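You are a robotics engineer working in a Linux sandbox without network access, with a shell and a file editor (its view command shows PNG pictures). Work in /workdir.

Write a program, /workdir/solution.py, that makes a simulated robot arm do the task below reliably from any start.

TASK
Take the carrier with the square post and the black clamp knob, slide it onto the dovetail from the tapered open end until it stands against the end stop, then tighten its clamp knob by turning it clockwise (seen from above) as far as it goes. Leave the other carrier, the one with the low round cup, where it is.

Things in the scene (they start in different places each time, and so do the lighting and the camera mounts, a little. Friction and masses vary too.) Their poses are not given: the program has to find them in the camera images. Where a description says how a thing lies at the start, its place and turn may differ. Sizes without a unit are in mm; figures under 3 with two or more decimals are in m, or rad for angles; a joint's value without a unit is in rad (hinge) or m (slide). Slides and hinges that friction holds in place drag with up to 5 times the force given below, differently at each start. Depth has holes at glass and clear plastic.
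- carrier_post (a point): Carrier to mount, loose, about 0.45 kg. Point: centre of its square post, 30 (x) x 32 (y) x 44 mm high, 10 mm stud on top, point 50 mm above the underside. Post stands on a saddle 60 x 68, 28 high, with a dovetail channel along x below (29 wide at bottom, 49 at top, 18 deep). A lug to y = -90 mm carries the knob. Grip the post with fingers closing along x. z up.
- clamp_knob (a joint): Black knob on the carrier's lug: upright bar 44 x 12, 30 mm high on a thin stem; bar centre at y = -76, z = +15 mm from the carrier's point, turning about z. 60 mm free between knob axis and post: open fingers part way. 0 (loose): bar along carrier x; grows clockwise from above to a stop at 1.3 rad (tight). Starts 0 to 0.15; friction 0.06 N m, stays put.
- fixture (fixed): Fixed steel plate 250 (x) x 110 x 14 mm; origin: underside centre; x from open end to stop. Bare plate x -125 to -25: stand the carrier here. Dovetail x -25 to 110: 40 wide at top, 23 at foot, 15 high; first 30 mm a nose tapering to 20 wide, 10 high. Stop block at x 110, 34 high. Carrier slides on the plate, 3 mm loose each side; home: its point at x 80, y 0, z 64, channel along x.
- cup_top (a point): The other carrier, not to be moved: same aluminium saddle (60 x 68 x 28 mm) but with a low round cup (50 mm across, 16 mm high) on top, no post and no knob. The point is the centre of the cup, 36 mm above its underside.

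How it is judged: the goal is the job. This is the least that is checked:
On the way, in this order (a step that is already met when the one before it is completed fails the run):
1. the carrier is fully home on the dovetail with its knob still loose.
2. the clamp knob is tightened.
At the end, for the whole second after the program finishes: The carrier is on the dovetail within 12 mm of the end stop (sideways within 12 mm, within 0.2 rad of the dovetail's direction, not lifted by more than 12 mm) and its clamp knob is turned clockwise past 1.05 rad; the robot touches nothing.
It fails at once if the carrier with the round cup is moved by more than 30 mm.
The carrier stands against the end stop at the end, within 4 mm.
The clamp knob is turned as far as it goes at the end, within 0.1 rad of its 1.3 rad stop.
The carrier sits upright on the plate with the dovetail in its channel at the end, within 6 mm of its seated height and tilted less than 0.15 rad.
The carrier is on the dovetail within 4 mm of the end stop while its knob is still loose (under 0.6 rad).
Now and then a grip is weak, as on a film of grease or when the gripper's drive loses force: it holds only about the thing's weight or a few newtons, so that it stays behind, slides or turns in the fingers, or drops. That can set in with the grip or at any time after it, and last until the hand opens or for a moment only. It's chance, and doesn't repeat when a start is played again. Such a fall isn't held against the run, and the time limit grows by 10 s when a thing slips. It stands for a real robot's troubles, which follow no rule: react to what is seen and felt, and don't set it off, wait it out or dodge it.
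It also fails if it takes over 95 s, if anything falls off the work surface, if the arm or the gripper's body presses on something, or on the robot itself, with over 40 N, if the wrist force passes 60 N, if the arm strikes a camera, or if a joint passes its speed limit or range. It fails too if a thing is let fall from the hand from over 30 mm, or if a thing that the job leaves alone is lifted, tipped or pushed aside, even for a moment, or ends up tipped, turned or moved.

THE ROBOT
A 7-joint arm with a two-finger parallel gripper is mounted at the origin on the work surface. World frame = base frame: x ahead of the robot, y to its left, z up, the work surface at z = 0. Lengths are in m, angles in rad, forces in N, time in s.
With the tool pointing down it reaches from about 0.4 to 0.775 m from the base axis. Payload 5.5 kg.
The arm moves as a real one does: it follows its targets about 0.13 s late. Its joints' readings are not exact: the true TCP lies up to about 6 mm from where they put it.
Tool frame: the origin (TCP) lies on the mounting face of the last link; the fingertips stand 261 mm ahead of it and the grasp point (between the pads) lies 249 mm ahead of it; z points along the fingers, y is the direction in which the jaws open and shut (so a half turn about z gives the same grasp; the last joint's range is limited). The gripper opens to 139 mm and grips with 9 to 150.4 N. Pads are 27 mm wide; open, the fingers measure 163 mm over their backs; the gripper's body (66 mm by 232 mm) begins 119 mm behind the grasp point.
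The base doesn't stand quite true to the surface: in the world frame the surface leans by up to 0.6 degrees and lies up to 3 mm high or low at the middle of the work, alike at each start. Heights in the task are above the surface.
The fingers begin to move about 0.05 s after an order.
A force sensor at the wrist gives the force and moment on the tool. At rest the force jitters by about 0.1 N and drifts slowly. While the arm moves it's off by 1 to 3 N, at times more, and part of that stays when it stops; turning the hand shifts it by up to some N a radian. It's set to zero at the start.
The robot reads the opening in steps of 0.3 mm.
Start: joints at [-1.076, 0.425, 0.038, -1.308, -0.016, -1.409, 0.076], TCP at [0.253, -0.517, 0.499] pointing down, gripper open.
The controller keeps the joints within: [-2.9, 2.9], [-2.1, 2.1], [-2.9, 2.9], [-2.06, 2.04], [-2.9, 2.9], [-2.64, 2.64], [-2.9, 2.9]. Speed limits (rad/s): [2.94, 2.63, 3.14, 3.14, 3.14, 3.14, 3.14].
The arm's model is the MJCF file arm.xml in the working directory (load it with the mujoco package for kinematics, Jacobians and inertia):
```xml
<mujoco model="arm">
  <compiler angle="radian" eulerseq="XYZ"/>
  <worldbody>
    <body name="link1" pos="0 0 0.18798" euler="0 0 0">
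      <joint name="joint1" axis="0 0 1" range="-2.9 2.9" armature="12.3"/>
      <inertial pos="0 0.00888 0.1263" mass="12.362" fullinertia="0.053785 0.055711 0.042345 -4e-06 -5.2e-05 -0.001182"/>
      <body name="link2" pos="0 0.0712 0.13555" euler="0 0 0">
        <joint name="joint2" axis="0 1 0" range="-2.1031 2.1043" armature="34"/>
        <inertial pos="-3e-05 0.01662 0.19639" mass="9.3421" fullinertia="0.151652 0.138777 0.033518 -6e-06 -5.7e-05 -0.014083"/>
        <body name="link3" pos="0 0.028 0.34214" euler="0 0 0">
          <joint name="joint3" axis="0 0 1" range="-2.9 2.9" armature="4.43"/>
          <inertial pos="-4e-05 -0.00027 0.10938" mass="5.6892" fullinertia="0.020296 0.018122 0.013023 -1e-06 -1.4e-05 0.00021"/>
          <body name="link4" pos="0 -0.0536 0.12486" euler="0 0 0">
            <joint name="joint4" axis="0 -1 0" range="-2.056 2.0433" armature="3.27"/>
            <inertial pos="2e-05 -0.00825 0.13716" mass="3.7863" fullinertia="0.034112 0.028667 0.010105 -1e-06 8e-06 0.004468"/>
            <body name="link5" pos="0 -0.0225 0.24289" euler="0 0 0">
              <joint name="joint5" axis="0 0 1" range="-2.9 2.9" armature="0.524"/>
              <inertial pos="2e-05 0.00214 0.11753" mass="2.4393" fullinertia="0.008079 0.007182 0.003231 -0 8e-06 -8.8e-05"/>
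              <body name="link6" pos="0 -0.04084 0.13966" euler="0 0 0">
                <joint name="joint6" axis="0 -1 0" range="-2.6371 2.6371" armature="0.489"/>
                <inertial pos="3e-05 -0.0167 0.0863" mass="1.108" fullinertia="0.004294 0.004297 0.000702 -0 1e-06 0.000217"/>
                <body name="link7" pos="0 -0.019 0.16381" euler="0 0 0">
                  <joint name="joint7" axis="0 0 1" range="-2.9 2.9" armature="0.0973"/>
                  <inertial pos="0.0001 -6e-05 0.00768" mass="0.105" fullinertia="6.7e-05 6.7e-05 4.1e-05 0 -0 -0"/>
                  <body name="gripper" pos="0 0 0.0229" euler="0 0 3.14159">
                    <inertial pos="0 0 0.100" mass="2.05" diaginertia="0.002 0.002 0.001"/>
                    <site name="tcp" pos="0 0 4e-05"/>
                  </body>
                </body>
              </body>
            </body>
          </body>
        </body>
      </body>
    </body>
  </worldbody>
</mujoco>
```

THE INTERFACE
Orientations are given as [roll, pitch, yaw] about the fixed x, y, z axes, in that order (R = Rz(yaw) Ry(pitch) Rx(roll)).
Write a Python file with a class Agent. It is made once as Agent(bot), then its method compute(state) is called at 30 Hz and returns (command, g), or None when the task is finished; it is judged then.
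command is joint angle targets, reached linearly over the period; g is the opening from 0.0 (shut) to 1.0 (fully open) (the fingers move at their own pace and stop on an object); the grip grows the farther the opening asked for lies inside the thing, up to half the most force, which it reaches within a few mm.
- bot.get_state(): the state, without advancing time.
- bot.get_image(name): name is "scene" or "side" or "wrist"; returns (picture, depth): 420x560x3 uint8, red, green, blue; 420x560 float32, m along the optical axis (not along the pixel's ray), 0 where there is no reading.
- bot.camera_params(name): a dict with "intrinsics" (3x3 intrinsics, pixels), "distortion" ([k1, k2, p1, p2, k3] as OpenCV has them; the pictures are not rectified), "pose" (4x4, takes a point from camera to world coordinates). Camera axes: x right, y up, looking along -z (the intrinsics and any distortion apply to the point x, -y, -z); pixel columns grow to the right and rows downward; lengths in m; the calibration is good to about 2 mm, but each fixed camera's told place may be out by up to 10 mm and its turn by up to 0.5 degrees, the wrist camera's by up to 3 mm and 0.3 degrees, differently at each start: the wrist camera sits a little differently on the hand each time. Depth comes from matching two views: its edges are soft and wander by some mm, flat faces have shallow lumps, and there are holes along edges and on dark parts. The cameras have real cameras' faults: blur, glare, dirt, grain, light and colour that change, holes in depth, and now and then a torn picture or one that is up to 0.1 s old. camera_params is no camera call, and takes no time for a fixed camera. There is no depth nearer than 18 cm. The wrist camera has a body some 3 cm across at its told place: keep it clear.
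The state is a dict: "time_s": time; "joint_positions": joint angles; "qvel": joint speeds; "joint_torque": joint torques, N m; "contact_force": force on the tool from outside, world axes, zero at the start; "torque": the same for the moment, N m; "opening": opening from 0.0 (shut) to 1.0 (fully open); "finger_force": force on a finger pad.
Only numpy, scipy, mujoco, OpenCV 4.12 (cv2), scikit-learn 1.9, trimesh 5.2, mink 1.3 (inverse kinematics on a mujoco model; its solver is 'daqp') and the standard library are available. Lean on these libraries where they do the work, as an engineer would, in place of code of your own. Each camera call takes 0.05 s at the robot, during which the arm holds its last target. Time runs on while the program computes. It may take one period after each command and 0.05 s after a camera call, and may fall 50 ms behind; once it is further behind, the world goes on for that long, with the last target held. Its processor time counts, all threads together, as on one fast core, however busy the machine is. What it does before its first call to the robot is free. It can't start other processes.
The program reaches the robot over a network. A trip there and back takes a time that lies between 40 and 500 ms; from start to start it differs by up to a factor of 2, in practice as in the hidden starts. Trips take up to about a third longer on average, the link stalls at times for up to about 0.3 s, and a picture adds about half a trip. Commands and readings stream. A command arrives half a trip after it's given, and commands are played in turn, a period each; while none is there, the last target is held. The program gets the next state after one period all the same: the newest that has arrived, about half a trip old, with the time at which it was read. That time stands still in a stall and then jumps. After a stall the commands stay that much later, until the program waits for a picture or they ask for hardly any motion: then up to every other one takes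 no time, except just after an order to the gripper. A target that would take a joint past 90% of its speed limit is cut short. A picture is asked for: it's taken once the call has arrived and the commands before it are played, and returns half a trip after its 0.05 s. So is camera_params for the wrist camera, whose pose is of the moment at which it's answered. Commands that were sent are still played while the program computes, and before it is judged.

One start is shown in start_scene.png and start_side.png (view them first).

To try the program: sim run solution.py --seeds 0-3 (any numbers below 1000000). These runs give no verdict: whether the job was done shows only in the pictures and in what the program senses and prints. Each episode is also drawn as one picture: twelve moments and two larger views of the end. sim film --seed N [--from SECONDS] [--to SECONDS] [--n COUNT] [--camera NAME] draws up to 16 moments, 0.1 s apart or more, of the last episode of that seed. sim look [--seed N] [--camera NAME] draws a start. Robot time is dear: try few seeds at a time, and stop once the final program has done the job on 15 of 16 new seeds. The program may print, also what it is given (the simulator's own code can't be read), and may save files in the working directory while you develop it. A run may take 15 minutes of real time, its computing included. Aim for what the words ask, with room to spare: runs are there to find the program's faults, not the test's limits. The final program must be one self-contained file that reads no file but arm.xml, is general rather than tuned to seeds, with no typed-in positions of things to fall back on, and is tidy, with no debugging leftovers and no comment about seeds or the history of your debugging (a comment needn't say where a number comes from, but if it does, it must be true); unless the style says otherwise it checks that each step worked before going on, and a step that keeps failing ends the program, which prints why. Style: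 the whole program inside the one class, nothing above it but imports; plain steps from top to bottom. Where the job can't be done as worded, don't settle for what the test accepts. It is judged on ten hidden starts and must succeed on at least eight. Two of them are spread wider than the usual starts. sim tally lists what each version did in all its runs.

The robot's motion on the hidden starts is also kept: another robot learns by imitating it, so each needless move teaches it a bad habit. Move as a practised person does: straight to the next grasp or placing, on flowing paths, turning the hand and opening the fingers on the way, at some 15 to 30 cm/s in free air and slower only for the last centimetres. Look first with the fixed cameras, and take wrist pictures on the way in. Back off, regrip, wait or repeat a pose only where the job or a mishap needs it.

View /workdir/start_scene.png

View /workdir/start_side.png

```bash
cd /workdir; ls -la; sim --help; nproc; python -V; cat arm.xml | head -5
```

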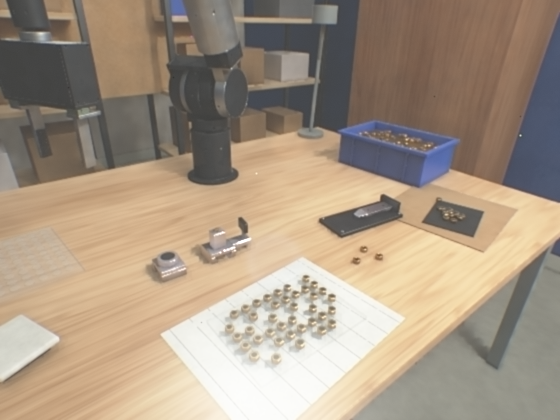

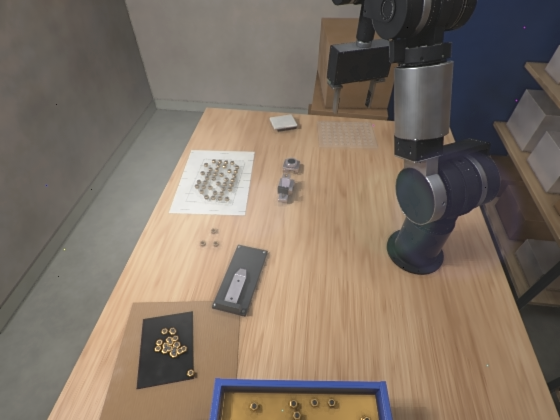

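```text
total 504
drwxr-xr-x  3 agent agent   4096 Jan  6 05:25 .
drwxr-xr-x 23 root  root    4096 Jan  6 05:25 ..
-rw-r--r--  1 agent agent   2418 Jan  1  1970 arm.xml
drwxr-xr-x  2 agent agent   4096 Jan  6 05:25 pics
-rw-r--r--  1 agent agent 254996 Jan  1  1970 start_scene.png
-rw-r--r--  1 agent agent 238630 Jan  1  1970 start_side.png
usage: sim [-h] {run,look,film,tally} ...

positional arguments:
  {run,look,film,tally}

options:
  -h, --help            show this help message and exit
4
Python 3.13.15
<mujoco model="arm">
  <compiler angle="radian" eulerseq="XYZ"/>
  <worldbody>
    <body name="link1" pos="0 0 0.18798" euler="0 0 0">
      <joint name="joint1" axis="0 0 1" range="-2.9 2.9" armature="12.3"/>
```

```bash
cd /workdir; sim run --help; sim look --help; sim film --help; ls pics; sim tally
```

```text
usage: sim run [-h] [--seeds SEEDS] [--film] program

positional arguments:
  program

options:
  -h, --help     show this help message and exit
  --seeds SEEDS
  --film
usage: sim look [-h] [--seed SEED] [--camera CAMERA]

options:
  -h, --help       show this help message and exit
  --seed SEED
  --camera CAMERA
usage: sim film [-h] [--seed SEED] [--from START] [--to STOP] [--n N]
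                [--camera CAMERA]

options:
  -h, --help       show this help message and exit
  --seed SEED
  --from START
  --to STOP
  --n N
  --camera CAMERA
no runs yet
```

```bash
cd /workdir; mkdir -p data; cat > grab.py <<'E'
import numpy as np, pickle, glob, time
class Agent:
    def __init__(s,bot):
        s.bot=bot
    def compute(s,st):
        d={'st':st}
        for n in ['scene','side','wrist']:
            t=s.bot.get_state()['time_s']
            d[n]=(s.bot.get_image(n), s.bot.camera_params(n))
            print(n,t,s.bot.get_state()['time_s'])
        for n in ['scene','side']:
            d[n+'2']=(s.bot.get_image(n), s.bot.camera_params(n))
        k=len(glob.glob('/workdir/data/g*.pkl'))
        import os
        pickle.dump(d,open('/workdir/data/g_%d.pkl'%(time.time_ns()),'wb'))
        print(st); print({n:d[n][1] for n in ['scene','side','wrist']})
        return None
E
sim run grab.py --seeds 0-0; ls data pics
```

```text
seed 0: ran (3.79 s)
  peaks (forces smoothed over 0.04 s; joint_speed as a share of its limit): {'wrist_N': 0.05, 'joint_speed': 0.0}
  printed:
    scene 0.0 0.3167
    side 0.3167 0.7583
    wrist 0.7583 1.475
    {'time_s': 0.0, 'joint_positions': array([-1.07640202,  0.42478418,  0.03766713, -1.3083225 , -0.01553971,
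           -1.40881391,  0.07640203]), 'qvel': array([-0.00380233, -0.00187249, -0.00331709, -0.00040646,  0.00199358,
            0.00584377,  0.0005769 ]), 'joint_torque': array([ 6.91427895e-02, -7.21590723e+01, -2.89657228e+00,  2.87986023e+01,
           -1.81414697e+00,  9.17319068e-02,  6.94047083e-03]), 'contact_force': array([0., 0., 0.]), 'torque': array([-0.00266473, -0.00172365, -0.00400818]), 'finger_force': 0.0, 'opening': 1.0003172314347515}
    {'scene': {'intrinsics': array([[370.055,   0.   , 279.5  ],
           [  0.   , 370.055, 209.5  ],
           [  0.   ,   0.   ,   1.   ]]), 'distortion': array([-0.05,  0.06,  0.  ,  0.  ,  0.  ]), 'pose': array([[ 0.63335817, -0.37108816,  0.679081  ,  1.19841566],
           [ 0.77385186,  0.29999861, -0.55781192, -0.6553055 ],
           [ 0.00327404,  0.87880283,  0.47717383,  0.5643856 ],
           [ 0.        ,  0.        ,  0.        ,  1.        ]])}, 'side': {'intrinsics': array([[341.50375,   0.     , 284.65375],
           [  0.     , 341.0225 , 210.17375],
           [  0.     ,   0.     ,   1.     ]]), 'distortion': array([-0.05142,  0.05872, -0.00047,  0.00085, -0.01933]), 'pose': array([[-0.99045768,  0.11390316, -0.07758649,  0.3984144 ],
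           [-0.13630084, -0.72630317,  0.6737253 ,  0.74437165],
           [ 0.02038812,  0.6778715 ,  0.73489765,  0.9524204 ],
           [ 0.        ,  0.        ,  0.        ,  1.        ]])}, 'wrist': {'intrinsics': array([[344.14625,   0.     , 280.43625],
           [  0.     , 343.72625, 209.2025 ],
           [  0.     ,   0.     ,   1.     ]]), 'distortion': array([-0.05323,  0.06513, -0.00015,  0.00017, -0.02285]), 'pose': array([[-0.8979366 ,  0.42857938,  0.10014776,  0.30674047],
           [-0.44012293, -0.87371153, -0.20717137, -0.58221593],
           [-0.00128912, -0.23010408,  0.97316517,  0.47904359],
           [ 0.        ,  0.        ,  0.        ,  1.        ]])}}
1 run
data:
g_1799213192743648102.pkl

pics:
```

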